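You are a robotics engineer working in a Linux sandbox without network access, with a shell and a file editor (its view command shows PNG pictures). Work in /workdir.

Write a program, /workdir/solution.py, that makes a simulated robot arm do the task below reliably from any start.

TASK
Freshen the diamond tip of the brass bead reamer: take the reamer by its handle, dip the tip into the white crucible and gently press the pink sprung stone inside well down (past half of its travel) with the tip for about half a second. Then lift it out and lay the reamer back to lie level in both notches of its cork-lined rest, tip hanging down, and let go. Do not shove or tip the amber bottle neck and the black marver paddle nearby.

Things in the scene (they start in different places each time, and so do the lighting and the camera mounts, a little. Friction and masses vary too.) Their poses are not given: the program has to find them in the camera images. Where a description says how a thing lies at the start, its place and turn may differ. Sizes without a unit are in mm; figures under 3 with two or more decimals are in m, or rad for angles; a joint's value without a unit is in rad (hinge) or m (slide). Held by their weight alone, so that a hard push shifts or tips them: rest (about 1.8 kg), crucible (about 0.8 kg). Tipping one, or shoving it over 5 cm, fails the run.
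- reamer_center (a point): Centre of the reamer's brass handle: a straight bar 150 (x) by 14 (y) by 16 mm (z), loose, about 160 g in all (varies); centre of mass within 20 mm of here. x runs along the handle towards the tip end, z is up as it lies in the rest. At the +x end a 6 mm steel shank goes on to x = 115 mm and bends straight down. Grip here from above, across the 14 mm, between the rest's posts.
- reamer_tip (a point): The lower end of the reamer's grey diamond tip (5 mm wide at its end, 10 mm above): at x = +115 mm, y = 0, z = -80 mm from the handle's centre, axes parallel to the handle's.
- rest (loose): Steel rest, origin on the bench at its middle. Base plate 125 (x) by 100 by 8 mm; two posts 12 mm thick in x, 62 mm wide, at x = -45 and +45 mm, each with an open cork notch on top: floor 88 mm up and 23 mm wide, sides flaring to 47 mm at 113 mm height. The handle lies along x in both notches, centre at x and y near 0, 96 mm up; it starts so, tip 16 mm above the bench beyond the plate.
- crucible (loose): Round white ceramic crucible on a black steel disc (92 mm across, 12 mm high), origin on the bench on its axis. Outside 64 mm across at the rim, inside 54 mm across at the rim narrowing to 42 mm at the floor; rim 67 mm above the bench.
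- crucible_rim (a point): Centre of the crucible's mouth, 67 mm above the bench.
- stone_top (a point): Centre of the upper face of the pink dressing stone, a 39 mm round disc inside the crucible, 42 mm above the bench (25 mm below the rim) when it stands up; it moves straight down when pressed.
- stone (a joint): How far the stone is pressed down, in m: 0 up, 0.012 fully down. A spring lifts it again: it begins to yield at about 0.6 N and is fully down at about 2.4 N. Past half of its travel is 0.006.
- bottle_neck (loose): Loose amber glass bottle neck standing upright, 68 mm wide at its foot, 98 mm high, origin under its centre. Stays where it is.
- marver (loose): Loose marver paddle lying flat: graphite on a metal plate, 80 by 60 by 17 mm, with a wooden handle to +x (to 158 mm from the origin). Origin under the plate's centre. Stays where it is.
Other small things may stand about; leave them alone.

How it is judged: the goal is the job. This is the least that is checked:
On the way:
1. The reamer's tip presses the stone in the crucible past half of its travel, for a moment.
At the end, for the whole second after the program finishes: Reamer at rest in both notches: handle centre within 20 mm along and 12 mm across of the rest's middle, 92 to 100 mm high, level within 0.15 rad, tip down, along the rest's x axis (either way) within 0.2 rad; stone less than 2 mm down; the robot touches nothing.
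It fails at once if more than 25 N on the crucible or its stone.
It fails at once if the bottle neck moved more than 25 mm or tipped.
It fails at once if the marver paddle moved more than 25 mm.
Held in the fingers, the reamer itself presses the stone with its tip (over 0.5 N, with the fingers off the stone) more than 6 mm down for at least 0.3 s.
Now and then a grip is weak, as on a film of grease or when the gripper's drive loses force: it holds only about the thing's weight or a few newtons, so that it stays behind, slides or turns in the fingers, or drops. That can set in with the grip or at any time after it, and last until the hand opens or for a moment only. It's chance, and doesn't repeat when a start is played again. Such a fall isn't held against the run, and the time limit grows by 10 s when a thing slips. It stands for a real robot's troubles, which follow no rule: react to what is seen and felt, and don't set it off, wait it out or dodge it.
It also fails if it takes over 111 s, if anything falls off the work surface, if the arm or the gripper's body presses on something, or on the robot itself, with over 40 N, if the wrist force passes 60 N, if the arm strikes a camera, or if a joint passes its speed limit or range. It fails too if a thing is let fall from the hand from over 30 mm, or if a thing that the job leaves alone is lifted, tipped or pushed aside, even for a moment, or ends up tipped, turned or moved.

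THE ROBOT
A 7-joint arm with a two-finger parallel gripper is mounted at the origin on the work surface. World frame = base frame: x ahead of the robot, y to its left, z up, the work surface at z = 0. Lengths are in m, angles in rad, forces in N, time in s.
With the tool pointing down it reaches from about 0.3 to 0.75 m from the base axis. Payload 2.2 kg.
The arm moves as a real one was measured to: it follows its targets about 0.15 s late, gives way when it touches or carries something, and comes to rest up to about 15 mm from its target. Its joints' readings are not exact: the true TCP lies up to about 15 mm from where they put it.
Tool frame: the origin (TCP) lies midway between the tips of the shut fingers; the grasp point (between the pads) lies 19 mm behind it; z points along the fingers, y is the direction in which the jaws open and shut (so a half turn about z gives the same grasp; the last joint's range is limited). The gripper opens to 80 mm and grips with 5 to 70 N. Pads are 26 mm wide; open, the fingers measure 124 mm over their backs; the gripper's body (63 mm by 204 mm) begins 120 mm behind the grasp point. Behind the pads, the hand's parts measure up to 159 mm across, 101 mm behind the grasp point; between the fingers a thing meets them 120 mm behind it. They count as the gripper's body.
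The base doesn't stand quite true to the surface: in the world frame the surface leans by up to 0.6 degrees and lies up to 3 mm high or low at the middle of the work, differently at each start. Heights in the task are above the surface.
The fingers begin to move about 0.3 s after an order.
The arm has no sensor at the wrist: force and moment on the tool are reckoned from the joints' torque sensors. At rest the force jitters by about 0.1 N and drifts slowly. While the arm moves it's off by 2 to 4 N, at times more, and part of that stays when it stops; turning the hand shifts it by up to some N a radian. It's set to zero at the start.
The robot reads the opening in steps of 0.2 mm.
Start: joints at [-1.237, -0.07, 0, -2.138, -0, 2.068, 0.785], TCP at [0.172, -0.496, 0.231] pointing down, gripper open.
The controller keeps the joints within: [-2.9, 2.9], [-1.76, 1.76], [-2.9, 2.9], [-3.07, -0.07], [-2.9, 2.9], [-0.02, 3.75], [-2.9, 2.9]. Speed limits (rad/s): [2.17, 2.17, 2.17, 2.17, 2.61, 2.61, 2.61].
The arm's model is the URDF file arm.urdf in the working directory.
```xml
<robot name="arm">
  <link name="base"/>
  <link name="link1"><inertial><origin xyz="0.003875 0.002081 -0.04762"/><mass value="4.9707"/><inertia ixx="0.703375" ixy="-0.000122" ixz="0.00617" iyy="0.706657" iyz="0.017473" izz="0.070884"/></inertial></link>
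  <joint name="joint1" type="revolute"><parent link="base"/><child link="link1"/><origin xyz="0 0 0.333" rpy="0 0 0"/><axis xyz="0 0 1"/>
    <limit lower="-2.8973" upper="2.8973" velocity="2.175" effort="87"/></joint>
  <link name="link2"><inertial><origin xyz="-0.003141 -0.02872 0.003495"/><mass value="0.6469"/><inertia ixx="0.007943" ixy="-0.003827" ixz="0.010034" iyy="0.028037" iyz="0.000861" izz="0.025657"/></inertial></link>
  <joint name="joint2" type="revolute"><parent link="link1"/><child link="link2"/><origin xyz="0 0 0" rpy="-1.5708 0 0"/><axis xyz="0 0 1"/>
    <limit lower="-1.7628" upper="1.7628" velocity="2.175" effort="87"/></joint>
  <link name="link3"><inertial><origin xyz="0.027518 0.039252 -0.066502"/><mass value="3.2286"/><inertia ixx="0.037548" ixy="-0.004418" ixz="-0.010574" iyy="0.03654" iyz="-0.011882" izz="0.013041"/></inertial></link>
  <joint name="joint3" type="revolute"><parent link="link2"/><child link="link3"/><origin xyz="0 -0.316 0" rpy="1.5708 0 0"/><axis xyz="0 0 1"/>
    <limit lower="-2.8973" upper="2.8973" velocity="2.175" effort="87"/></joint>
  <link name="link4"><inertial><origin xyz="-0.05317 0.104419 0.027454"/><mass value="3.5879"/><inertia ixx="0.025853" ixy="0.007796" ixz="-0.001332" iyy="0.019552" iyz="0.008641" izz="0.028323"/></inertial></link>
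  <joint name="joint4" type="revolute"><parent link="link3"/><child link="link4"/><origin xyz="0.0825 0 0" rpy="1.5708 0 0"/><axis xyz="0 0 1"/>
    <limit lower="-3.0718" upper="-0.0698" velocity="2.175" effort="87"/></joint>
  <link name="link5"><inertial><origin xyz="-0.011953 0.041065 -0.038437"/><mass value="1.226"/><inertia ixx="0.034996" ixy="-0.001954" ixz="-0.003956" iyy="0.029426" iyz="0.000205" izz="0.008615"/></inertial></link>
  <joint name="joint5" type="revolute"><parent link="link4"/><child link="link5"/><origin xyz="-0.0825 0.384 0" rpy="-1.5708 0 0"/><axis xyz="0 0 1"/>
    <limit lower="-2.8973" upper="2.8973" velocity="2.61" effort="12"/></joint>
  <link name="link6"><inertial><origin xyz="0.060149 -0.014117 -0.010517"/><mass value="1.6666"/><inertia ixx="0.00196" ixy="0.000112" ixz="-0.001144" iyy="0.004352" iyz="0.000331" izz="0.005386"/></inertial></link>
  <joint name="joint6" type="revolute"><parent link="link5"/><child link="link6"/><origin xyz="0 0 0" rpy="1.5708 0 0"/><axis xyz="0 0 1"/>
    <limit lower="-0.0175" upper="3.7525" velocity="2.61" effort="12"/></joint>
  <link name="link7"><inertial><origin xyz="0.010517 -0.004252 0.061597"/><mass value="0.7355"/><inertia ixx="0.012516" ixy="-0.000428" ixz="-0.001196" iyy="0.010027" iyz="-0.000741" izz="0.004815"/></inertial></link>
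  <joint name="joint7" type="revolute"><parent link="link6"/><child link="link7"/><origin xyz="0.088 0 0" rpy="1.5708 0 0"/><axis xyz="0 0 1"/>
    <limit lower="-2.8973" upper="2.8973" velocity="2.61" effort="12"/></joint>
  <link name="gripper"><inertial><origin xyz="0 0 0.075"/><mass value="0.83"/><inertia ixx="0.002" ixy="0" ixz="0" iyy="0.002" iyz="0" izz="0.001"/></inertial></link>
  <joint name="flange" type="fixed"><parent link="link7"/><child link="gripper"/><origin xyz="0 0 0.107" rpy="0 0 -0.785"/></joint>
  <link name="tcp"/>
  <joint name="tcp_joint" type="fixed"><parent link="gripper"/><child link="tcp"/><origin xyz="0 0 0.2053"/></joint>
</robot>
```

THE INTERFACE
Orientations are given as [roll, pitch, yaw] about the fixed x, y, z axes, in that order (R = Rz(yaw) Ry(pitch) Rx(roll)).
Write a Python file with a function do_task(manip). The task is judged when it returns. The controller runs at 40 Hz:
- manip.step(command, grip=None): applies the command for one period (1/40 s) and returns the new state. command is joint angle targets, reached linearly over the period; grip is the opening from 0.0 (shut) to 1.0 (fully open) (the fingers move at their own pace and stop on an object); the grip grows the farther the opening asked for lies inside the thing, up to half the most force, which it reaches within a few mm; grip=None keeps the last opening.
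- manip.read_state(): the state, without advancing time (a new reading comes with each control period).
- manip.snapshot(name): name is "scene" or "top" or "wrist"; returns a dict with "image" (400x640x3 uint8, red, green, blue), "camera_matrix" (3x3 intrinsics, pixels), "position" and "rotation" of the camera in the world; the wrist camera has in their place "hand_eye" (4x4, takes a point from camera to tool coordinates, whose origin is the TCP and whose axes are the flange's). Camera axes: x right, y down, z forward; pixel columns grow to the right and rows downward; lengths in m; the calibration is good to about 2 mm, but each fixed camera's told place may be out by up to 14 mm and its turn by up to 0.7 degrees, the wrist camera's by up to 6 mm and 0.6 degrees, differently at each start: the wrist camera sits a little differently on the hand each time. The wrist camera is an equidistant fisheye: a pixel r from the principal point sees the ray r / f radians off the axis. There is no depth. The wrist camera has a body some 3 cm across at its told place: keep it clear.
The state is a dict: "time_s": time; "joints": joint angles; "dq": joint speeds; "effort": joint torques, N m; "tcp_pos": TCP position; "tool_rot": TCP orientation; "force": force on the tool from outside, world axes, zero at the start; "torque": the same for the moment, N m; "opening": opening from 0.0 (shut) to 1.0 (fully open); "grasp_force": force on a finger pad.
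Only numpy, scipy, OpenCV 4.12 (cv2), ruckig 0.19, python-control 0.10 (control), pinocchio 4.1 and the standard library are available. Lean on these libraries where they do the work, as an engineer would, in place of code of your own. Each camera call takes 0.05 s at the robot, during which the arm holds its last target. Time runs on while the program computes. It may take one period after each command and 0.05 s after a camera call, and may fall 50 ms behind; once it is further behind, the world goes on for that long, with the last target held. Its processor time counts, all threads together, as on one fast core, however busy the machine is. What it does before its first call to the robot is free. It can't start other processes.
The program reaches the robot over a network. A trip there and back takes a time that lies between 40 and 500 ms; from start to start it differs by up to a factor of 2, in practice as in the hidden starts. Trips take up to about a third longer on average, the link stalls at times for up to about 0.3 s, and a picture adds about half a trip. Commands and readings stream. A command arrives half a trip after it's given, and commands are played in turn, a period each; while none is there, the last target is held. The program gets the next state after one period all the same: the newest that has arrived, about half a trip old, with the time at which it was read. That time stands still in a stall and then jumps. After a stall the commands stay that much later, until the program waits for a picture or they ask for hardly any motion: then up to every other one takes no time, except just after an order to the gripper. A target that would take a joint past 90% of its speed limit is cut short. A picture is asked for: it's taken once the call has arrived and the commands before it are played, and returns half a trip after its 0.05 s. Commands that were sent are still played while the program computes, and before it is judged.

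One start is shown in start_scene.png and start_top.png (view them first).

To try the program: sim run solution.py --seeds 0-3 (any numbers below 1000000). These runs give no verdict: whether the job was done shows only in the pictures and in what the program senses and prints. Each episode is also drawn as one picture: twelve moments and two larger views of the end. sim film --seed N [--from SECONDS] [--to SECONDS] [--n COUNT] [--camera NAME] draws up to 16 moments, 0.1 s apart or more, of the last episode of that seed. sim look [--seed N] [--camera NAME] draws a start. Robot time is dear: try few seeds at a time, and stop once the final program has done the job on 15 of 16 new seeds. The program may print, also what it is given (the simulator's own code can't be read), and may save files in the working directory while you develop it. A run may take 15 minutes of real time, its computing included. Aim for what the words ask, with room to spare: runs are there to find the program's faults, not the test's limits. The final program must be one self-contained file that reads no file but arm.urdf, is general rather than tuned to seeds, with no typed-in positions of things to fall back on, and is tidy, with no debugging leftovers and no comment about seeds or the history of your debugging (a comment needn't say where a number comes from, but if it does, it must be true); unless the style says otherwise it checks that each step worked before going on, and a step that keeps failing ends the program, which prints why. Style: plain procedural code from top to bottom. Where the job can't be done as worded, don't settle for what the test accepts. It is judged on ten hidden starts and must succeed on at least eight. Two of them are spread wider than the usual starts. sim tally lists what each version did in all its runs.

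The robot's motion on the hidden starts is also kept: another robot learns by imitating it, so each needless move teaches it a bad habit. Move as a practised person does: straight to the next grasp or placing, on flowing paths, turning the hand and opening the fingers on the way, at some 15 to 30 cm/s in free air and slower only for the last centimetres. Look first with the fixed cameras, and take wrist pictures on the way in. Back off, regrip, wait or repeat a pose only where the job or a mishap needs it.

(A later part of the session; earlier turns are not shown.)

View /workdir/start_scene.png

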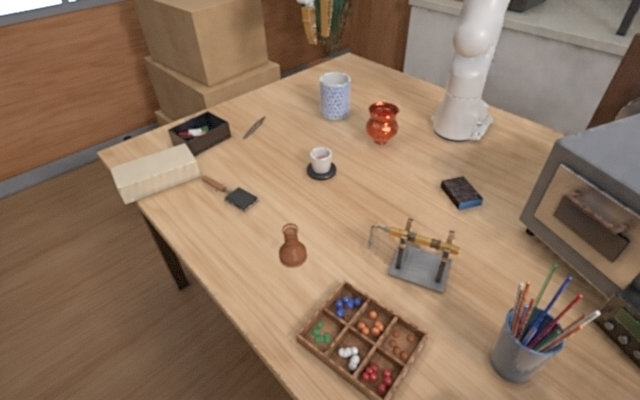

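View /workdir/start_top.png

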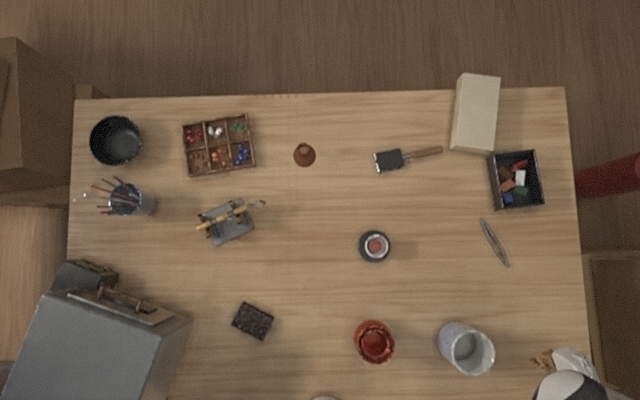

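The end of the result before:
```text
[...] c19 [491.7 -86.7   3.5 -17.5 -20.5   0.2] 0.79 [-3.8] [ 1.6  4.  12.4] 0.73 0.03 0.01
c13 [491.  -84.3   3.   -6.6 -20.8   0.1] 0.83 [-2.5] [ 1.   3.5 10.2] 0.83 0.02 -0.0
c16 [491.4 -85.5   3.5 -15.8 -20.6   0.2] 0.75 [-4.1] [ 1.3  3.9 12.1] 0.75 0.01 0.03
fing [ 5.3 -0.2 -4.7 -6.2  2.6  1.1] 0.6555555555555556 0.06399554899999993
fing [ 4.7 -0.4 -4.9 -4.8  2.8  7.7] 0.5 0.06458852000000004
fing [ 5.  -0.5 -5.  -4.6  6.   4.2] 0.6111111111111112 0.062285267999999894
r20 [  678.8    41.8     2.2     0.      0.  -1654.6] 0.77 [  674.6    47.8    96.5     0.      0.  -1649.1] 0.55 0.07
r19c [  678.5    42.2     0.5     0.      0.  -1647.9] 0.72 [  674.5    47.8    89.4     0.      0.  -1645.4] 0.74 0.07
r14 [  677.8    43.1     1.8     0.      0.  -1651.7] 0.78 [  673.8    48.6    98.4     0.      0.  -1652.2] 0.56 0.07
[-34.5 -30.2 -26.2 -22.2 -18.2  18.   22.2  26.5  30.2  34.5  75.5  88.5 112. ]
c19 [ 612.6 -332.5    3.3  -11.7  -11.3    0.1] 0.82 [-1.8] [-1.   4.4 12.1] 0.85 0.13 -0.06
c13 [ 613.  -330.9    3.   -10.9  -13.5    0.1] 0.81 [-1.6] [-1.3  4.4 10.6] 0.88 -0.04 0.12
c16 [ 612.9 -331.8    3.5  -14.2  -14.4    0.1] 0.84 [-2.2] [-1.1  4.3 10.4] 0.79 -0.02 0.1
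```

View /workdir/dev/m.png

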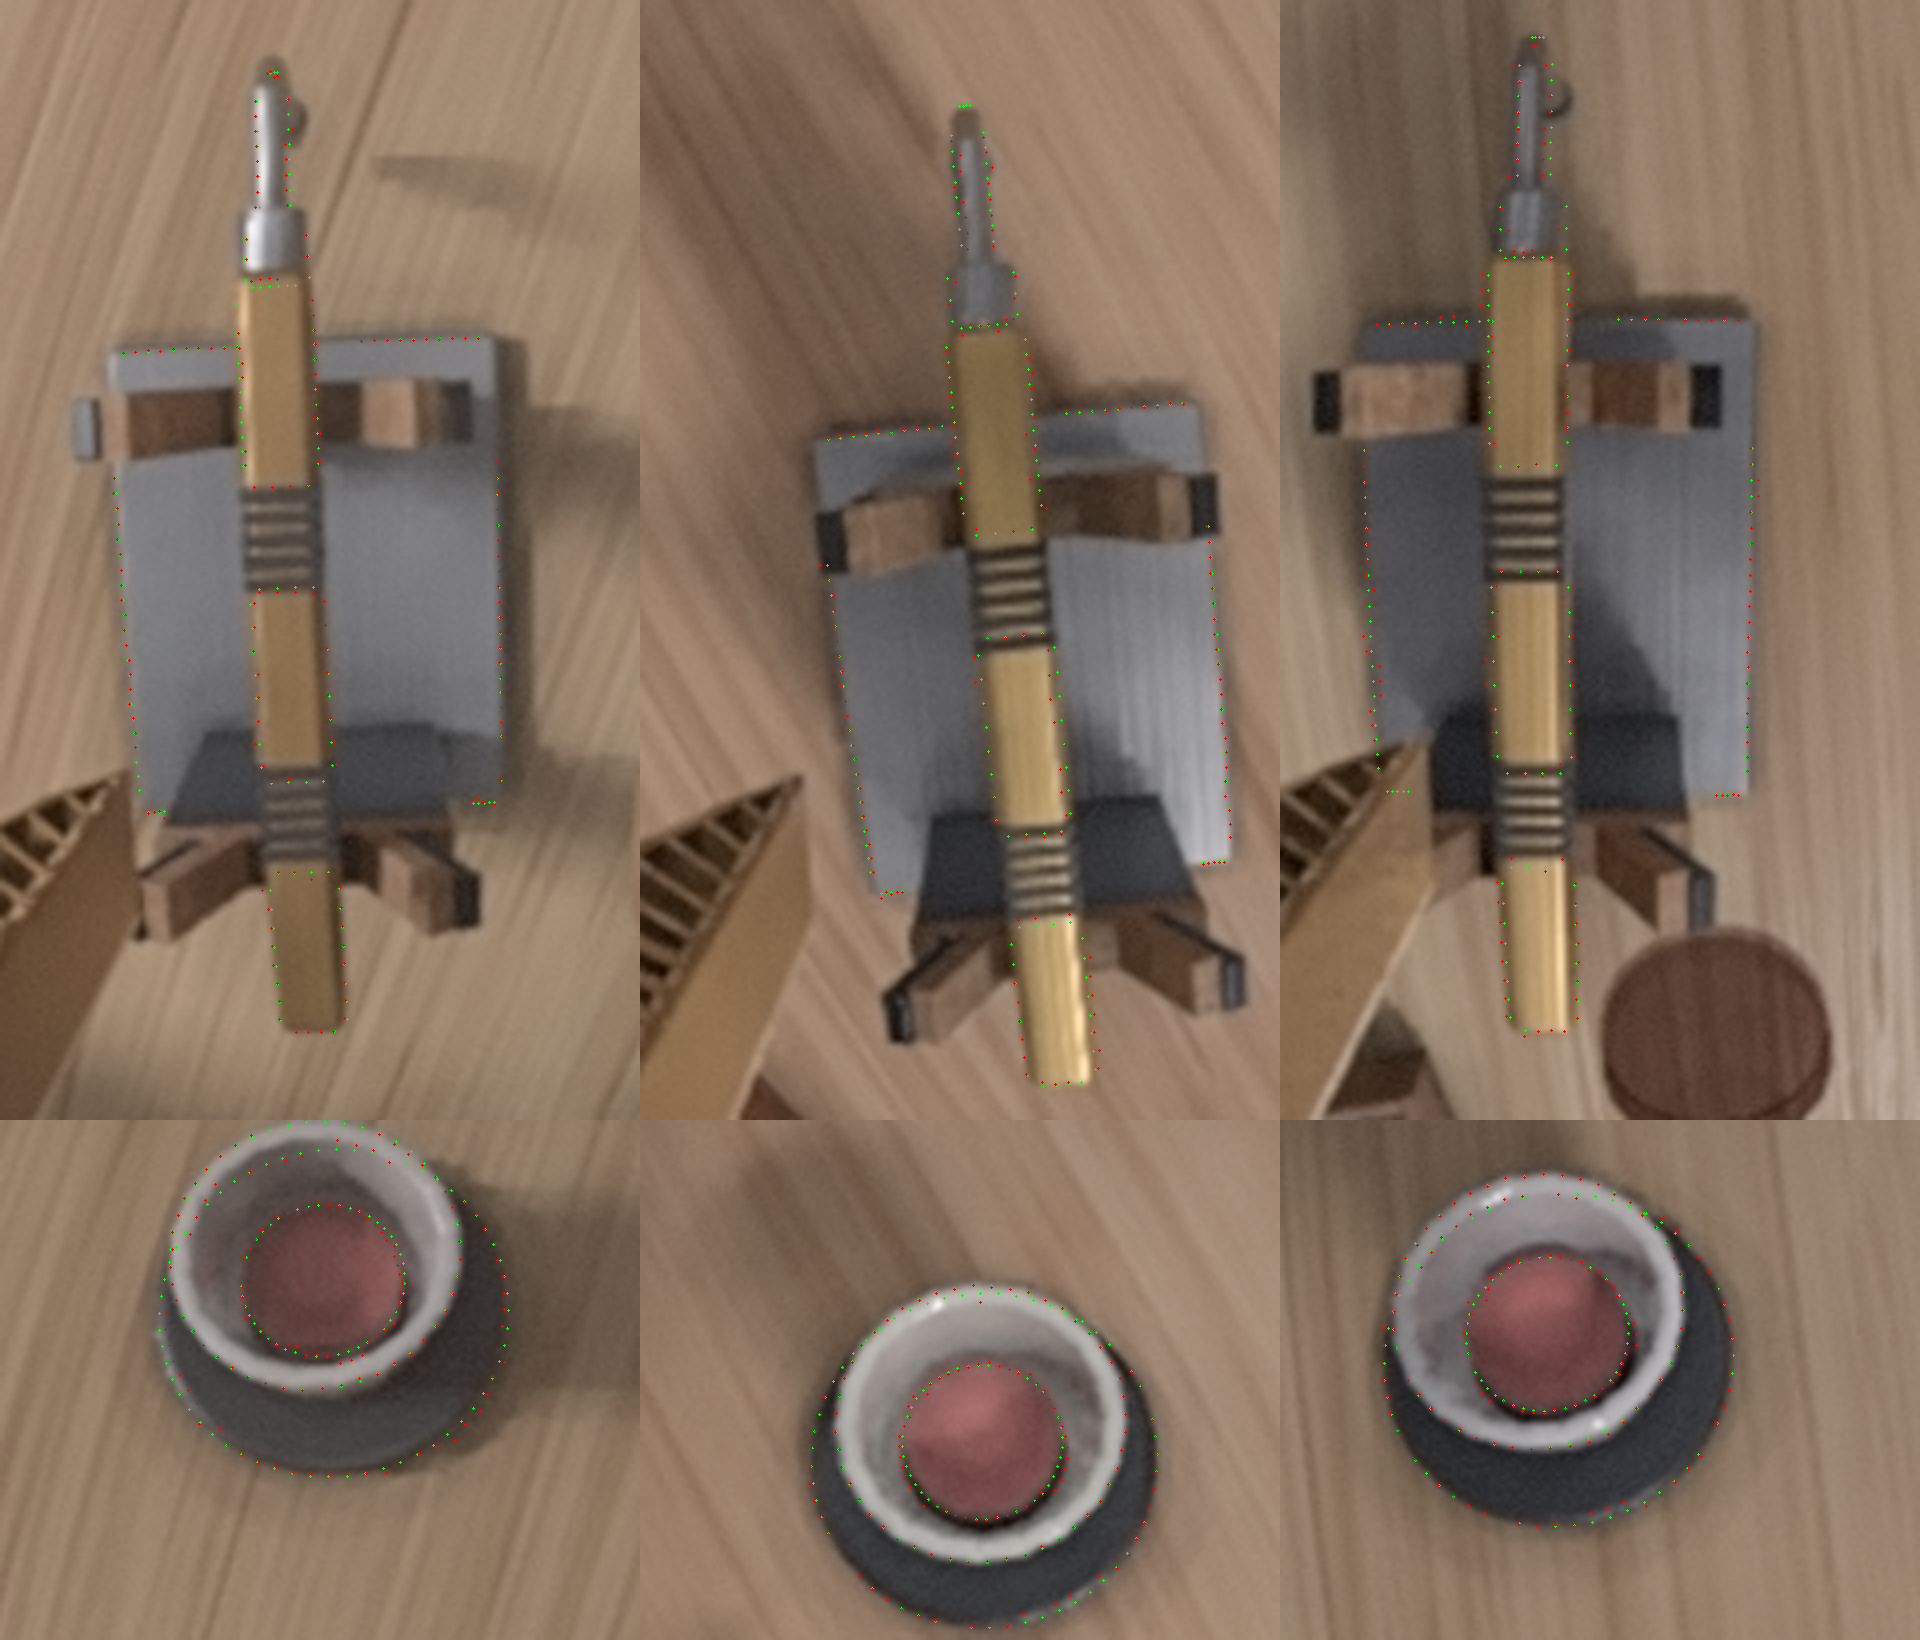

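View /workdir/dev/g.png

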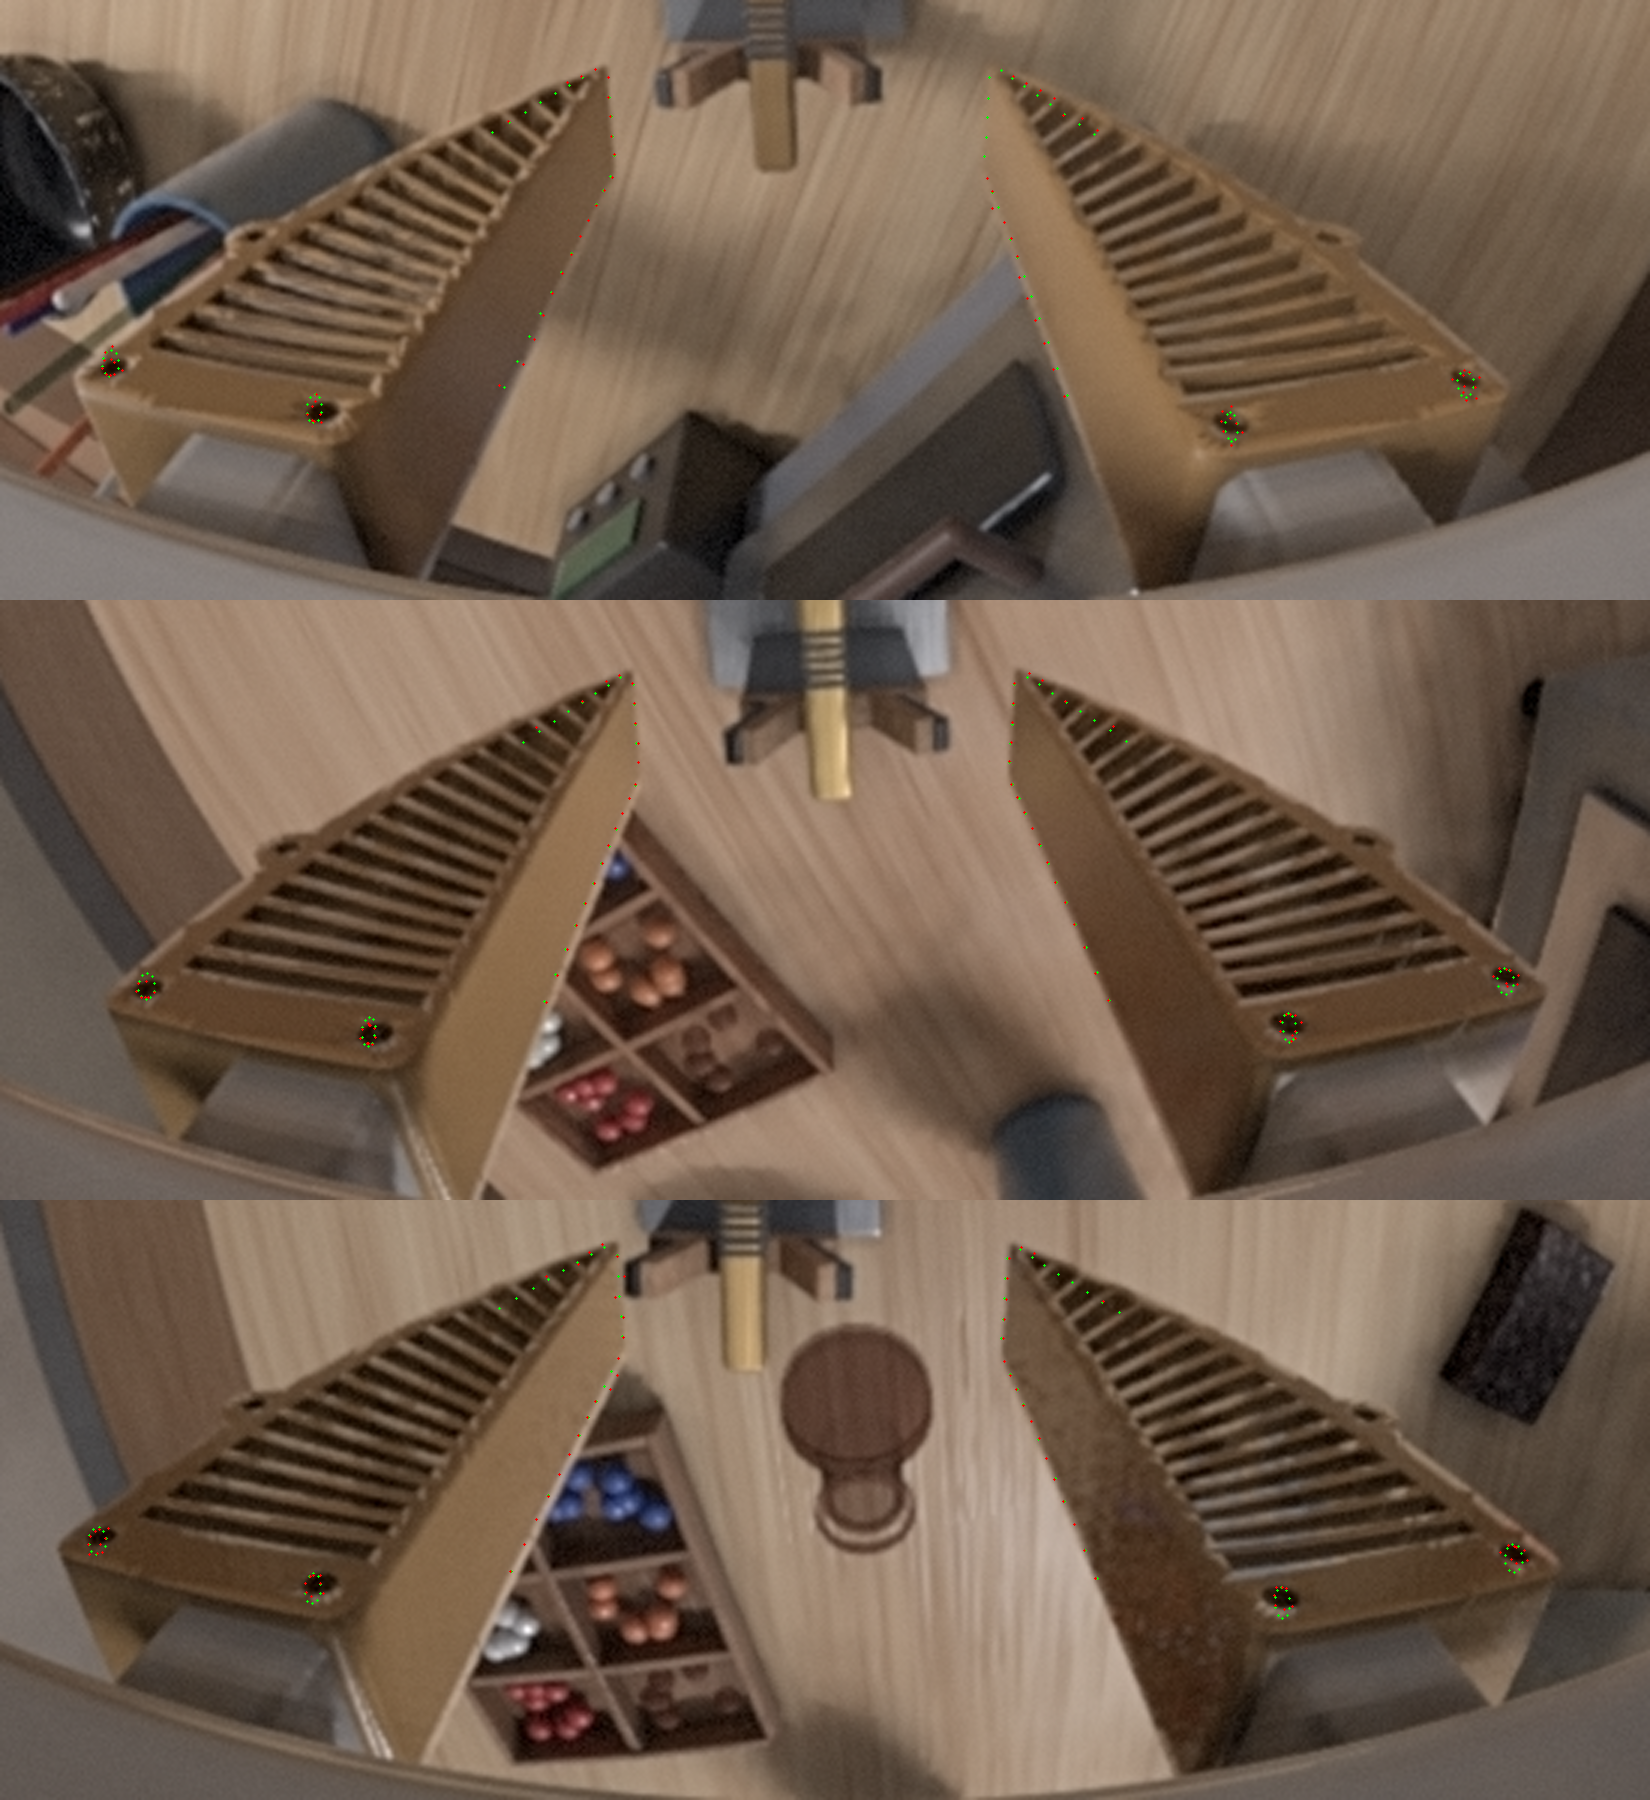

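```bash
cd /workdir; cat > solution.py <<'E'
"""Press the bead reamer's tip on the sprung stone, then lay the reamer back in its rest.

The top camera finds the rest and the crucible roughly. The wrist camera then fits edge models
of the fingers, the rest, the reamer, the crucible and the stone. The stone's spring is weaker
than the noise of the force reading, so the press is both aimed and checked by sight.

Poses are 4x4 matrices in metres, in the world frame unless said otherwise.
"""
import itertools
from types import SimpleNamespace

import cv2
import numpy as np
import pinocchio as pin
from scipy.spatial.transform import Rotation

cv2.setNumThreads(1)

DT = 1 / 40
MODEL = pin.buildModelFromUrdf("arm.urdf")
DATA = MODEL.createData()
TCP = MODEL.getFrameId("tcp")

TIP = np.array([0.115, 0, -0.080])  # in the reamer's frame
PAD = np.array([0, 0, -0.019])      # the grasp point in the tool frame
REST_HEIGHT = 0.096                 # of the handle's centre in the notches
CARRY_HEIGHT = 0.240                # clears the bottle neck even if the reamer swings down
STONE_HEIGHT = 0.042
PRESS_DEPTH = 0.0105
GOOD_DEPTH = 0.008
SHUT, AJAR, OPEN = 0.0, 0.55, 1.0


# ---------------------------------------------------------------- geometry

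def pose(position=(0, 0, 0), rpy=(0, 0, 0)):
    result = np.eye(4)
    result[:3, :3] = Rotation.from_euler("xyz", rpy).as_matrix()
    result[:3, 3] = position
    return result


def apply(poses, points):
    """Transform points by one pose, or by each of a stack of poses."""
    shift = poses[:3, 3] if poses.ndim == 2 else poses[:, None, :3, 3]
    return np.asarray(points) @ poses[..., :3, :3].swapaxes(-1, -2) + shift


def inverse(frame):
    return np.linalg.inv(frame)


def raised(frame, height):
    return pose((0, 0, height)) @ frame


def heading(frame):
    return np.arctan2(frame[1, 0], frame[0, 0])


def nudges(rows):
    """A stack of poses from rows of (shift, rotation vector)."""
    rows = np.array(rows, float, ndmin=2)
    result = np.tile(np.eye(4), (len(rows), 1, 1))
    result[:, :3, 3] = rows[:, :3]
    result[:, :3, :3] = Rotation.from_rotvec(rows[:, 3:]).as_matrix()
    return result


def span(reach, step):
    return np.arange(-reach, reach + step / 2, step)


def grid(x=(0,), y=(0,), z=(0,), pitch=(0,), yaw=(0,)):
    return nudges(list(itertools.product(x, y, z, (0,), pitch, yaw)))


# ---------------------------------------------------------------- edge models
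# A model has one row for each point of an outline: position, tangent, outward probe, and the
# colour contrast of inside against outside as weights on log RGB. Sizes are written in mm.

GREY = np.array([-1, 0, 1]) / 0.30
YELLOW = np.array([0, 1, -1]) / 0.22
PINK = np.array([1, -1.5, 0.5]) / 0.25
DARK = -np.ones(3)
ANY = np.zeros(3)


def line(start, end, outward, colour, count):
    along = np.subtract(end, start) / np.linalg.norm(np.subtract(end, start))
    return np.array([np.r_[np.r_[point, along, outward] / 1000, colour]
                     for point in np.linspace(start, end, count)])


def circle(centre, radius, probe, colour, count, axes=(0, 1)):
    rows = []
    for angle in np.linspace(0, 2 * np.pi, count, endpoint=False):
        c, s = np.cos(angle), np.sin(angle)
        out, along = np.array([[c, s], [-s, c]]) @ np.eye(3)[list(axes)]
        rows.append(np.r_[np.r_[centre + radius * out, along, probe * out] / 1000, colour])
    return np.array(rows)


def mirrored(axis, *parts):
    twin = np.vstack(parts)
    twin[:, axis:9:3] *= -1
    return np.vstack([*parts, twin])


OPEN_FINGERS = mirrored(
    1,
    circle((12.4, 75.1, -118), 1.4, 1.2, DARK, 10, axes=(1, 2)),  # screw holes
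    circle((12.4, 45.5, -118), 1.4, 1.2, DARK, 10, axes=(1, 2)),
    line((-12, 40.3, -5), (-12, 40.3, -80), (-2, 0, 0), ANY, 12),
    line((-9, 40.3, 0), (9, 40.3, 0), (0, -2, 0), YELLOW, 5))
PLATE = mirrored(
    1,
    line((-56, 50, 8), (30, 50, 8), (0, 4, 0), GREY, 22),
    line((62.5, 16, 8), (62.5, 46, 8), (4, 0, 0), GREY, 10),
    line((-62.5, 42, 8), (-62.5, 48, 8), (-4, 0, 0), GREY, 5))
CRUCIBLE = np.vstack([circle((0, 0, 12), 46, 4, DARK, 60), circle((0, 0, 67), 32, 3, -DARK, 48)])
STONE = circle((0, 0, 42), 19.5, 4, PINK, 72)
REAMER = np.vstack([
    mirrored(1,
             line((-72, 7, 7), (-40, 7, 7), (0, 3, 0), YELLOW, 8),
             line((-14, 7, 7), (14, 7, 7), (0, 3, 0), YELLOW, 8),
             line((40, 7, 7), (72, 7, 7), (0, 3, 0), YELLOW, 10),
             line((77, 6, 0), (85, 6, 0), (0, 3, 0), GREY, 3),       # ferrule
             line((91, 3, 0), (112, 3, 0), (0, 2.5, 0), GREY, 8)),   # shank
    line((75, -4, 7), (75, 4, 7), (3, 0, 0), YELLOW, 8),
    line((-75, -4, 7), (-75, 4, 7), (-3, 0, 0), YELLOW, 4),
    line((117.5, -1, -2), (117.5, 1, -2), (3, 0, 0), ANY, 4),
    mirrored(0,                                                      # two bands of dark rings
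             line((17, -5, 8), (17, 5, 8), (1.2, 0, 0), -DARK, 4),
             line((35, -5, 8), (35, 5, 8), (-1.2, 0, 0), -DARK, 4))])


# ---------------------------------------------------------------- fitting models to pictures

def make_view(picture, camera, fisheye):
    """A picture with its camera; 'clear' marks the pixels that nothing known hides."""
    image = picture["image"].astype(np.float32)
    clear = np.zeros(image.shape[:2], np.float32)
    clear[3:-3, 3:-3] = 1
    return SimpleNamespace(image=image, log=np.log(cv2.GaussianBlur(image, (0, 0), 0.9) + 8),
                           clear=clear, matrix=np.array(picture["camera_matrix"]),
                           camera=camera, fisheye=fisheye)


def project(view, points):
    rays = apply(inverse(view.camera), points)
    if view.fisheye:
        radius = np.maximum(np.hypot(rays[..., :1], rays[..., 1:2]), 1e-9)
        plane = rays[..., :2] * (np.arctan2(radius, rays[..., 2:]) / radius)
    else:
        plane = rays[..., :2] / rays[..., 2:]
    return plane * np.diag(view.matrix)[:2] + view.matrix[:2, 2]


def sample(image, pixels):
    return cv2.remap(image, pixels.astype(np.float32), None, cv2.INTER_LINEAR,
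                     borderMode=cv2.BORDER_REPLICATE)


def hide(view, corners):
    """Mark what lies behind a convex body as hidden."""
    hull = cv2.convexHull(project(view, corners).round().astype(np.int32))
    cv2.fillConvexPoly(view.clear, hull, 0)
    cv2.polylines(view.clear, [hull], True, 0, 4)


def contrast(model, difference):
    colour = model[:, 9:]
    return np.where(colour.any(1), np.einsum("...nc,nc->...n", difference, colour),
                    np.abs(difference) @ np.full(3, 1.5))


def search(view, model, poses):
    """The one of the poses at which the picture best shows the model's contrasts."""
    probes = np.vstack([model[:, :3] - model[:, 6:9], model[:, :3] + model[:, 6:9]])
    pixels = project(view, apply(poses, probes))
    inside, outside = np.split(sample(view.log, pixels), 2, axis=1)
    clear = np.minimum(*np.split(sample(view.clear, pixels), 2, axis=1))
    merit = np.clip(contrast(model, inside - outside), -0.3, 1) - 0.25
    return poses[(merit * clear).sum(1).argmax()]


def find_edges(view, model, frame, reach):
    """For each model point: the matching edge within reach pixels, its normal, found, in sight."""
    pixels = project(view, apply(frame, model[:, :3]))
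    along = project(view, apply(frame, model[:, :3] + model[:, 3:6])) - pixels
    outward = project(view, apply(frame, model[:, :3] + model[:, 6:9])) - pixels
    normal = along[:, ::-1] * [1, -1] / np.linalg.norm(along, axis=1, keepdims=True)
    normal *= np.sign((normal * outward).sum(1, keepdims=True))

    offsets = span(reach + 2.5, 0.5)
    probes = pixels + offsets[:, None, None] * normal
    rgb, log = sample(view.image, probes), sample(view.log, probes)
    slope = np.linalg.norm(rgb[2:-6] + rgb[3:-5] - rgb[5:-3] - rgb[6:-2], axis=-1)
    before, here, after = slope[:-2], slope[1:-1], slope[2:]
    alike = np.clip(contrast(model, log[1:-9] - log[9:-1]), 0, 1)
    clear = sample(view.clear, probes[5:-5]) > 0.99
    merit = np.sqrt(here) * alike * ((here >= before) & (here > after) & (alike > 0.2) & clear)

    best = merit.argmax(0), np.arange(len(model))
    vertex = 0.25 * (before - after) / np.minimum(before - 2 * here + after, -1e-6)
    shift = offsets[5:-5][best[0]] + vertex[best]
    return pixels + normal * shift[:, None], normal, merit[best] > 0, clear[len(clear) // 2]


def fit(view, model, frame, slack):
    """Refine a pose, letting it shift and turn by about slack along and about its own axes.

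    Returns the pose and the share of the outline in sight that lies on a matching edge.
    """
    change = np.zeros(6)
    trials = np.vstack([np.zeros(6), 1e-3 * np.eye(6)])
    for reach in (4, 3, 2):
        edge, normal, found, in_sight = find_edges(view, model, frame @ nudges(change * slack)[0], reach)
        for _ in range(4):
            pixels = project(view, apply(frame @ nudges((change + trials) * slack), model[:, :3]))
            misses = ((pixels - edge) * normal).sum(-1)
            miss, slopes = misses[0], (misses[1:] - misses[0]) / 1e-3
            weighted = slopes * found / (1 + (4 * miss / reach) ** 2)
            change -= np.linalg.solve(weighted @ slopes.T + np.eye(6), weighted @ miss + change)
    share = (found & in_sight & (abs(miss) < 1)).sum() / max(in_sight.sum(), len(model) / 3)
    return frame @ nudges(change * slack)[0], share


# ---------------------------------------------------------------- survey with the top camera

CELL = 0.003
BENCH = np.dstack(np.meshgrid(np.arange(0.15, 0.86, CELL), np.arange(-0.6, 0.6, CELL), indexing="ij"))
KERNEL_X, KERNEL_Y = np.meshgrid(span(0.099, CELL), span(0.099, CELL), indexing="ij")


def plan_view(view, image, height):
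    """The image as it falls on the BENCH grid at the given height."""
    return sample(image, project(view, np.dstack([BENCH, np.full(BENCH.shape[:2], height)])))


def colour_maps(view):
    """How grey, yellow, pink and amber each pixel is, compared with the bench."""
    bench = np.median(plan_view(view, view.log, 0)[::4, ::4], axis=(0, 1))
    r, g, b = cv2.split(view.log - bench)
    return SimpleNamespace(grey=np.clip((b - r) / (0.6 * (bench[0] - bench[2])), 0, 1),
                           yellow=np.clip((g - b - np.maximum(r - g, 0)) / 0.2, -0.1, 1),
                           pink=np.clip((r - 2 * g + b) / 0.4, 0, 1),
                           amber=np.clip(np.minimum((r - g) / 0.2, -g / 0.5), 0, 1))


def stands_out(image, inside, around):
    """At each cell, the image's mean over one mask less its mean over another."""
    kernel = inside / inside.sum() - around / around.sum()
    return np.maximum(cv2.filter2D(image, -1, kernel.astype(np.float32)), 0)


def best_cell(score):
    return np.r_[BENCH.reshape(-1, 2)[score.argmax()], 0]


def spot_crucible(view, maps):
    r = np.hypot(KERNEL_X, KERNEL_Y)
    bench = abs(r - 0.060) < 0.005
    score = (stands_out(plan_view(view, maps.pink, STONE_HEIGHT), r < 0.015, abs(r - 0.032) < 0.004)
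             * stands_out(plan_view(view, maps.grey, 0.067), abs(r - 0.0295) < 0.003, bench)
             * stands_out(plan_view(view, maps.grey, 0.012), abs(r - 0.040) < 0.004, bench))
    if score.max() < 0.08:
        raise RuntimeError("the top camera does not show the crucible")
    return pose(best_cell(score))


def shank_score(view, maps, reamer):
    """How clearly a thin grey line runs on from the handle's +x end."""
    x, y = np.meshgrid(np.linspace(0.085, 0.112, 10), span(0.018, 0.002))
    grey = sample(maps.grey, project(view, apply(reamer, np.dstack([x, y, 0 * x])))).mean(1)
    return (grey[4:-4] - np.maximum(grey[:-8], grey[8:])).max()


def spot_rest(view, maps):
    """The rest: a grey plate under a yellow bar. Its x axis is made to point to the reamer's tip."""
    grey, yellow = plan_view(view, maps.grey, 0.008), plan_view(view, maps.yellow, 0.102)
    found = []
    for yaw in np.arange(0, np.pi, np.pi / 30):
        u = abs(KERNEL_X * np.cos(yaw) + KERNEL_Y * np.sin(yaw))
        v = abs(KERNEL_Y * np.cos(yaw) - KERNEL_X * np.sin(yaw))
        beyond = np.maximum(u - 0.0625, v - 0.050)
        score = (stands_out(grey, beyond < 0, abs(beyond - 0.009) < 0.006)
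                 * stands_out(yellow, (u < 0.075) & (v < 0.006), (u < 0.075) & (abs(v - 0.015) < 0.005)))
        found.append((score.max(), yaw, best_cell(score)))
    score, yaw, place = max(found)
    if score < 0.05:
        raise RuntimeError("the top camera does not show the reamer in its rest")
    return max((pose(place, (0, 0, yaw)), pose(place, (0, 0, yaw - np.pi))),
               key=lambda rest: shank_score(view, maps, raised(rest, REST_HEIGHT)))


def spot_glassware(view, maps):
    """Bench cells under amber or red things, the bottle neck among them."""
    mask = (plan_view(view, maps.amber, 0.02) > 0.5).astype(np.uint8)
    mask = cv2.morphologyEx(mask, cv2.MORPH_OPEN, cv2.getStructuringElement(cv2.MORPH_ELLIPSE, (9, 9)))
    return BENCH[::2, ::2][mask[::2, ::2] > 0]


def fixed_view(robot, name):
    picture = robot.manip.snapshot(name)
    return make_view(picture, pose(picture["position"], picture["rotation"]), fisheye=False)


# ---------------------------------------------------------------- moving the arm

# The arm's give and joint friction, fitted to where it came to rest in trial moves.
JOINT_STIFFNESS = np.diag([40.0, 30, 50, 25, 35, 25, 10])
HAND_STIFFNESS = np.diag([1760.0] * 3 + [10.2] * 3)
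HAND_SPRING_SETBACK = 0.253
FRICTION = np.array([1.59, 2.15, 0.11, 1.49, 0.73, 0.56, 0.31])
SAG_FORCE = 3.4


def tool_pose(joints):
    pin.framesForwardKinematics(MODEL, DATA, np.asarray(joints, float))
    return DATA.oMf[TCP].homogeneous.copy()


def jacobian(joints):
    return pin.computeFrameJacobian(MODEL, DATA, joints, TCP, pin.LOCAL_WORLD_ALIGNED)


def solve_joints(tool, near, swivel):
    """Joints close to 'near' for a tool pose, with joint 3 at swivel; None if out of reach."""
    joints = np.array(near, float)
    joints[2] = swivel
    free = [0, 1, 3, 4, 5, 6]
    for _ in range(40):
        now = tool_pose(joints)
        error = np.r_[tool[:3, 3] - now[:3, 3], pin.log3(tool[:3, :3] @ now[:3, :3].T)]
        if abs(error).max() < 1e-6:
            return joints
        change = np.linalg.lstsq(jacobian(joints)[:, free], error, rcond=1e-4)[0]
        joints[free] += change * min(1, 0.4 / max(abs(change).max(), 1e-9))
    return None


def room(joints):
    """The least distance of any joint from its limits."""
    return np.minimum(joints - MODEL.lowerPositionLimit, MODEL.upperPositionLimit - joints).min()


def choose_posture(tool, start):
    """Joints for a tool pose: little swivel and wrist travel, and room to the joint limits."""
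    choices = []
    for swivel in span(1.3, 0.1):
        guess = [np.arctan2(tool[1, 3], tool[0, 3]) - swivel, 0.4, swivel, -2, 0, 2.3, 0]
        guess[6] = heading(tool_pose(guess)) - heading(tool)
        joints = solve_joints(tool, guess, swivel)
        if joints is not None:
            joints[6] = (joints[6] + np.pi) % (2 * np.pi) - np.pi
            if room(joints) > 0.15:
                choices.append(joints)
    if not choices:
        raise RuntimeError(f"no posture reaches {tool[:3, 3].round(3)}")
    return min(choices, key=lambda joints: abs(joints[2]) + 0.5 * abs(joints[6] - start[6]))


def send(robot, joints):
    """One control period towards the joints, leading them by what friction and sag hold back."""
    robot.sense = np.clip(robot.sense + (joints - robot.joints) / 0.001, -1, 1)
    robot.joints = joints
    hand = jacobian(joints)
    hand[:3] += pin.skew(tool_pose(joints)[:3, 2] * HAND_SPRING_SETBACK) @ hand[3:]
    lead = np.linalg.solve(JOINT_STIFFNESS + hand.T @ HAND_STIFFNESS @ hand,
                           FRICTION * robot.sense + hand[2] * SAG_FORCE)
    robot.lead += 0.25 * (lead - robot.lead)
    robot.state = robot.manip.step(joints + robot.lead, robot.grip)


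def hold(robot, seconds):
    for _ in range(round(seconds / DT)):
        send(robot, robot.joints)


def leg(tool, speed=0.22, overlap=0.0, posture=None):
    """A straight piece of a move: its goal, its mean speed, the share of the piece before that
    is still to go when it sets in, and the joints to end at if they are not the nearest ones."""
    return SimpleNamespace(tool=tool, speed=speed, overlap=overlap, posture=posture)


def plan(joints, legs):
    """Joint targets, one a period, along overlapping minimum-jerk legs; None if out of range."""
    origin = previous = tool_pose(joints)
    swivel = first_swivel = joints[2]
    pieces, end, duration = [], 0.0, 0.0
    for piece in legs:
        shift = piece.tool[:3, 3] - previous[:3, 3]
        spin = swing = 0.0
        if piece.posture is not None:
            swing = piece.posture[2] - swivel
            spin = (piece.posture - joints) @ [1, 0, 1, 0, 0, 0, -1]
            spin += (heading(piece.tool) - heading(previous) - spin + np.pi) % (2 * np.pi) - np.pi
        turn = pin.log3((piece.tool @ inverse(pose(rpy=(0, 0, spin)) @ previous))[:3, :3])
        start = end - piece.overlap * duration
        duration = max(np.linalg.norm(shift) / piece.speed, np.linalg.norm(turn) / 0.7,
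                       abs(spin) / 0.7, abs(swing) / 0.35, 0.5)
        pieces.append((start, duration, shift, turn, spin, swing))
        end, previous, swivel = max(end, start + duration), piece.tool, swivel + swing

    path = []
    for time in np.arange(DT, end + DT, DT):
        tool, swivel = origin.copy(), first_swivel
        for start, duration, shift, turn, spin, swing in pieces:
            u = min(max((time - start) / duration, 0), 1)
            u = u ** 3 * (10 - 15 * u + 6 * u * u)
            tool[:3, 3] += u * shift
            tool[:3, :3] = pin.exp3(u * turn) @ pin.exp3(np.array([0, 0, u * spin])) @ tool[:3, :3]
            swivel += u * swing
        ahead = solve_joints(tool, joints, swivel)
        if ahead is None or room(ahead) < 0.04 or any(abs(ahead - joints) > 0.85 * DT * MODEL.velocityLimit):
            return None
        joints = ahead
        path.append(joints)
    return path


def move(robot, *legs):
    path = plan(robot.joints, legs)
    if path is None:
        raise RuntimeError(f"the way to {legs[-1].tool[:3, 3].round(3)} is beyond the joints' range")
    for joints in path:
        send(robot, joints)


# ---------------------------------------------------------------- looking with the wrist camera

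def wrist_view(robot):
    """A wrist picture with the arm at rest. The first one also measures the camera's mount."""
    hold(robot, 0.2)
    picture = robot.manip.snapshot("wrist")
    robot.state = robot.manip.read_state()
    view = make_view(picture, np.array(picture["hand_eye"]), fisheye=True)
    if robot.mount is None:
        play = span(0.0072, 0.0012)
        fingers = search(view, OPEN_FINGERS, grid(play, play, play))
        fingers, share = fit(view, OPEN_FINGERS, fingers, [0.003] * 3 + [0.008] * 3)
        note("fingers", fingers, share)
        robot.mount = inverse(fingers) @ view.camera if share > 0.4 else view.camera
    view.tool = tool_pose(robot.state["joints"])
    view.camera = view.tool @ robot.mount
    for side in (-1, 1):
        hide(view, apply(view.tool, [(x, side * (0.04 * robot.state["opening"] + y), z)
                                     for x in (-0.013, 0.013)
                                     for y, z in ((0, 0), (0, -0.125), (0.04, -0.125), (0.025, -0.07))]))
    return view


def see_rest(view, guess, reach):
    rest = search(view, PLATE, guess @ grid(span(reach, 0.004), span(reach, 0.004), yaw=span(0.1, 0.05)))
    rest, share = fit(view, PLATE, rest, [0.01, 0.01, 0.02, 0, 0, 0.1])
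    note("rest", rest, share)
    return rest


def see_reamer_in_rest(view, rest):
    places = grid(span(0.021, 0.0015), span(0.008, 0.002), [REST_HEIGHT], yaw=span(0.09, 0.03))
    reamer, share = fit(view, REAMER, search(view, REAMER, rest @ places), [0.01, 0.01, 0.005, 0, 0, 0.1])
    note("reamer in rest", inverse(rest) @ reamer, share)
    return reamer


def see_held(view, held):
    guess = search(view, REAMER, view.tool @ held @ grid(span(0.006, 0.0015), span(.002, .002), span(0.004, 0.002), pitch=span(0.15, 0.03)))
    reamer, share = fit(view, REAMER, guess, [0.003, 0.002, 0.003, 0, 0.03, 0.02])
    note("held", inverse(held) @ inverse(view.tool) @ reamer, share)
    for ends, width in ((((-0.075, 0), (0.088, 0)), 0.008), (((0.088, 0), (0.118, 0)), 0.003),
                        (((0.110, -0.07), (0.120, -0.07)), 0.005)):
        hide(view, apply(reamer, [(x, y, z) for x, z in ends for y in (-width, width)]))
    return inverse(view.tool) @ reamer


def see_crucible(view, guess, reach):
    places = guess @ grid(span(reach, 0.003), span(reach, 0.003))
    crucible = search(view, np.vstack([CRUCIBLE, STONE])[::3], places)
    crucible, share = fit(view, CRUCIBLE, crucible, [0.01, 0.01, 0.02, 0.02, 0.02, 0])
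    note("crucible", crucible, share)
    return crucible


def see_stone_depth(view, crucible):
    """How far the stone is down. Redness alone tells its edge from the dark gap around it."""
    red = SimpleNamespace(**vars(view))
    red.image = cv2.merge([view.image[..., 0] - view.image[..., 1]] * 3)
    stone, share = fit(red, STONE, raised(crucible, -0.006), [0, 0, 0.02, 0, 0, 0])
    note("stone", inverse(crucible) @ stone, share)
    return crucible[2, 3] - stone[2, 3]


def note(name, T, share=0):
    print(name, (np.r_[T[:3, 3], Rotation.from_matrix(T[:3, :3]).as_euler("xyz")] * 1000).round(1).tolist(), round(share, 2))


# ---------------------------------------------------------------- the job

GRASP = pose(PAD, (np.pi, 0, 0))  # the reamer in the tool frame, its tip on the camera's side


def press_pose(robot, scene):
    """The level reamer with its tip on the stone, turned to keep clear of the rest and the glass."""
    posts = apply(scene.rest, list(itertools.product((-0.05, 0.05), span(0.03, 0.01), (0,))))
    obstacles = np.vstack([posts[:, :2], scene.glassware])
    choices = []
    for turn in span(1.6, 0.1):
        reamer = pose(scene.crucible[:3, 3] + (0, 0, STONE_HEIGHT), (0, 0, heading(scene.rest) + turn)) @ pose(-TIP)
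        joints = solve_joints(reamer @ inverse(robot.held), robot.joints, robot.joints[2])
        if joints is not None and room(joints) > 0.15:
            handle = apply(reamer, np.outer(span(0.075, 0.015), (1, 0, 0)))[:, None, :2]
            gap = np.linalg.norm(handle - obstacles, axis=-1).min()
            choices.append((abs(turn) + 50 * max(0.055 - gap, 0), turn, reamer))
    if not choices:
        raise RuntimeError("the crucible is out of reach")
    print("turn", min(choices)[:2])
    return min(choices)[2]


def do_task(manip):
    state = manip.read_state()
    robot = SimpleNamespace(manip=manip, state=state, joints=np.array(state["joints"], float), grip=OPEN,
                            sense=np.zeros(7), lead=np.zeros(7), mount=None, held=None)
    top = fixed_view(robot, "top")
    maps = colour_maps(top)
    scene = SimpleNamespace(rest=spot_rest(top, maps), crucible=spot_crucible(top, maps),
                            glassware=spot_glassware(top, maps))

    over = raised(scene.rest, 0.19) @ inverse(GRASP)
    move(robot, leg(over, 0.24, posture=choose_posture(raised(over, 0.05), robot.joints)))
    view = wrist_view(robot)
    rest = see_rest(view, scene.rest, 0.052)
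    error = rest[:3, 3] - scene.rest[:3, 3]
    scene.rest, scene.crucible, scene.glassware = rest, pose(error) @ scene.crucible, scene.glassware + error[:2]
    reamer = see_reamer_in_rest(view, rest)
    grasp = reamer @ inverse(GRASP)
    robot.grip = AJAR
    move(robot, leg(raised(grasp, 0.06), 0.08, posture=choose_posture(raised(grasp, 0.14), robot.joints)), leg(grasp, 0.07, 0.6))
    robot.grip = SHUT
    hold(robot, 0.55)
    view = wrist_view(robot)
    note("track", inverse(grasp) @ view.tool)
    print(robot.state["opening"], robot.state["grasp_force"], robot.joints.round(2))
    see_rest(view, rest, 0.008)
    robot.held = see_held(view, GRASP)

    touch = press_pose(robot, scene)
    move(robot, leg(raised(grasp, CARRY_HEIGHT - REST_HEIGHT), 0.13),
         leg(raised(touch, CARRY_HEIGHT - 0.122) @ inverse(GRASP), 0.2, 0.4))
    view = wrist_view(robot)
    see_held(view, robot.held)
    scene.crucible = see_crucible(view, scene.crucible, 0.03)
    see_stone_depth(view, scene.crucible)
    touch = pose(apply(scene.crucible, (0, 0, STONE_HEIGHT)) - apply(touch, TIP)) @ touch
    move(robot, leg(raised(touch, 0.04) @ inverse(robot.held), 0.12),
         leg(raised(touch, 0.005) @ inverse(robot.held), 0.05, 0.6),
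         leg(raised(touch, -PRESS_DEPTH) @ inverse(robot.held), 0.02, 0.5))
    view = wrist_view(robot)
    note("track", inverse(tool_pose(robot.joints)) @ view.tool)
    held = see_held(view, robot.held)
    crucible = see_crucible(view, scene.crucible, 0.006)
    see_stone_depth(view, crucible)
    note("tip", inverse(crucible) @ view.tool @ held @ pose(TIP))

    move(robot, leg(raised(touch, CARRY_HEIGHT - 0.122) @ inverse(robot.held), 0.13),
         leg(raised(rest, CARRY_HEIGHT) @ inverse(GRASP), 0.2, 0.4))
    view = wrist_view(robot)
    robot.held = see_held(view, robot.held)
    see_rest(view, rest, 0.008)
    down = raised(rest, REST_HEIGHT) @ inverse(robot.held)
    move(robot, leg(raised(down, 0.03), 0.13), leg(raised(down, -0.001), 0.035, 0.5))
    robot.grip = AJAR
    hold(robot, 0.6)
    move(robot, leg(raised(down, 0.09), 0.12))
    view = wrist_view(robot)
    see_reamer_in_rest(view, see_rest(view, rest, 0.008))
E
cat > dev/rec.py <<'E'


_task = do_task
def do_task(manip):
    import pickle, time
    log, pics = [], []
    def step(q, g=None):
        s = manip.step(q, g); log.append((np.array(q), g, s)); return s
    def snapshot(n):
        p = manip.snapshot(n); pics.append((n, p, manip.read_state(), len(log))); return p
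    try:
        _task(SimpleNamespace(step=step, snapshot=snapshot, read_state=manip.read_state))
    finally:
        name = '/workdir/dev/rec/tmp_%d.pkl' % pics[0][1]['image'].sum()
        pickle.dump(dict(log=log, pics=pics), open(name, 'wb')); print('REC', name)
E
cat > dev/run.sh <<'E'
#!/bin/bash
cd /workdir; mkdir -p dev/rec; cat solution.py $2 dev/rec.py > dev/recorded.py
sim run dev/recorded.py --seeds $1 | tee dev/out.txt | grep -v REC
awk '/^seed [0-9]+:/{s=$2+0} /REC/{print "mv",$2,"/workdir/dev/rec/s" s ".pkl"}' dev/out.txt | sh
E
chmod +x dev/run.sh
cat > dev/t7.py <<'E'
import sys; sys.path.insert(0,'/workdir')
import solution as S, pickle,glob,time,cv2,numpy as np
d=pickle.load(open(glob.glob('dev/p0_*')[0],'rb'))['top']
bc=S.best_cell; L=[]
S.best_cell=lambda s:(L.append(s),bc(s))[1]
def sec(s):
    c=bc(s); return '%.2f/%.2f'%(s.max(),s[np.linalg.norm(S.BENCH-c[:2],axis=-1)>.08].max())
for f in sorted(glob.glob('dev/looks/top_*'),key=lambda f:int(f[14:-4])):
    d['image']=cv2.imread(f)[...,::-1]; t=time.process_time(); v=S.make_view(d,S.pose(d['position'],d['rotation']),False); m=S.colour_maps(v); L.clear()
    c=S.spot_crucible(v,m); r=S.spot_rest(v,m); g=S.spot_glassware(v,m); g=g[(g[:,0]>.35)&(g[:,1]<.2)]
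    print(f[14:-4],c[:2,3].round(2),sec(L[0]),r[:2,3].round(2),round(np.degrees(S.heading(r))),sec(np.max(L[1:],0)),[round(float(S.shank_score(v,m,S.raised(r,.096)@S.pose(rpy=(0,0,a)))),2) for a in(0,np.pi)],len(g),np.median(g,0).round(2),S.choose_posture(S.raised(r,.24)@S.inverse(S.GRASP),[0]*6+[.785])[[2,6]].round(1),round(time.process_time()-t,2))
E
for s in $(seq 24 49); do f=$(sim look --seed $s --camera top | awk '{print $2}'); mv $f dev/looks/top_$s.png; done
OMP_NUM_THREADS=1 python3 dev/t7.py
```

```text
0 [ 0.49 -0.07] 0.64/0.08 [0.6  0.15] -114 0.17/0.02 [0.4, 0.0] 114 [ 0.72 -0.07] [-1.2  2.7] 0.43
1 [ 0.48 -0.23] 0.66/0.05 [0.46 0.32] -72 0.07/0.01 [0.21, 0.01] 119 [ 0.72 -0.22] [0.  2.6] 0.37
2 [ 0.54 -0.14] 0.62/0.05 [0.6  0.14] -108 0.10/0.05 [0.32, 0.01] 139 [ 0.69 -0.15] [-0.8  2.7] 0.36
3 [ 0.65 -0.17] 0.55/0.06 [0.56 0.04] -90 0.12/0.02 [0.14, 0.0] 108 [ 0.68 -0.16] [0.  2.4] 0.35
4 [ 0.63 -0.1 ] 0.65/0.08 [0.56 0.06] -108 0.13/0.03 [0.39, 0.0] 139 [ 0.7  -0.09] [-0.6  2.7] 0.36
5 [ 0.51 -0.19] 0.60/0.05 [0.64 0.07] -102 0.15/0.02 [0.19, 0.0] 126 [ 0.73 -0.2 ] [0.  2.7] 0.35
6 [ 0.56 -0.15] 0.40/0.04 [0.53 0.14] -96 0.14/0.02 [0.24, -0.0] 105 [0.68 0.07] [0.  2.7] 0.35
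7 [ 0.48 -0.29] 0.67/0.04 [0.57 0.18] -102 0.13/0.02 [0.38, 0.0] 143 [ 0.68 -0.29] [-0.8  2.7] 0.35
8 [ 0.45 -0.26] 0.57/0.05 [0.56 0.21] -78 0.16/0.05 [0.41, 0.01] 162 [ 0.68 -0.28] [0.  2.5] 0.35
9 [ 0.44 -0.3 ] 0.56/0.05 [0.61 0.09] -78 0.16/0.02 [0.19, 0.0] 124 [0.71 0.04] [0.  2.3] 0.35
10 [ 0.52 -0.19] 0.46/0.05 [0.57 0.18] -108 0.10/0.05 [0.24, 0.01] 119 [ 0.71 -0.2 ] [-1.2  2.7] 0.35
11 [ 0.56 -0.29] 0.58/0.08 [0.58 0.03] -114 0.14/0.02 [0.39, 0.0] 138 [ 0.7  -0.29] [-0.8  2.7] 0.36
Traceback (most recent call last):
  File "/workdir/dev/t7.py", line 11, in <module>
    print(f[14:-4],c[:2,3].round(2),sec(L[0]),r[:2,3].round(2),round(np.degrees(S.heading(r))),sec(np.max(L[1:],0)),[round(float(S.shank_score(v,m,S.raised(r,.096)@S.pose(rpy=(0,0,a)))),2) for a in(0,np.pi)],len(g),np.median(g,0).round(2),S.choose_posture(S.raised(r,.24)@S.inverse(S.GRASP),[0]*6+[.785])[[2,6]].round(1),round(time.process_time()-t,2))
                                                                                                                                                                                                                                               ~~~~~~~~~~~~~~~~^^^^^^^^^^^^^^^^^^^^^^^^^^^^^^^^^^^^^^^^^^^^^^^^^
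  File "/workdir/solution.py", line 361, in choose_posture
    raise RuntimeError(f"no posture reaches {tool[:3, 3].round(3)}")
RuntimeError: no posture reaches [0.45  0.285 0.221]
```

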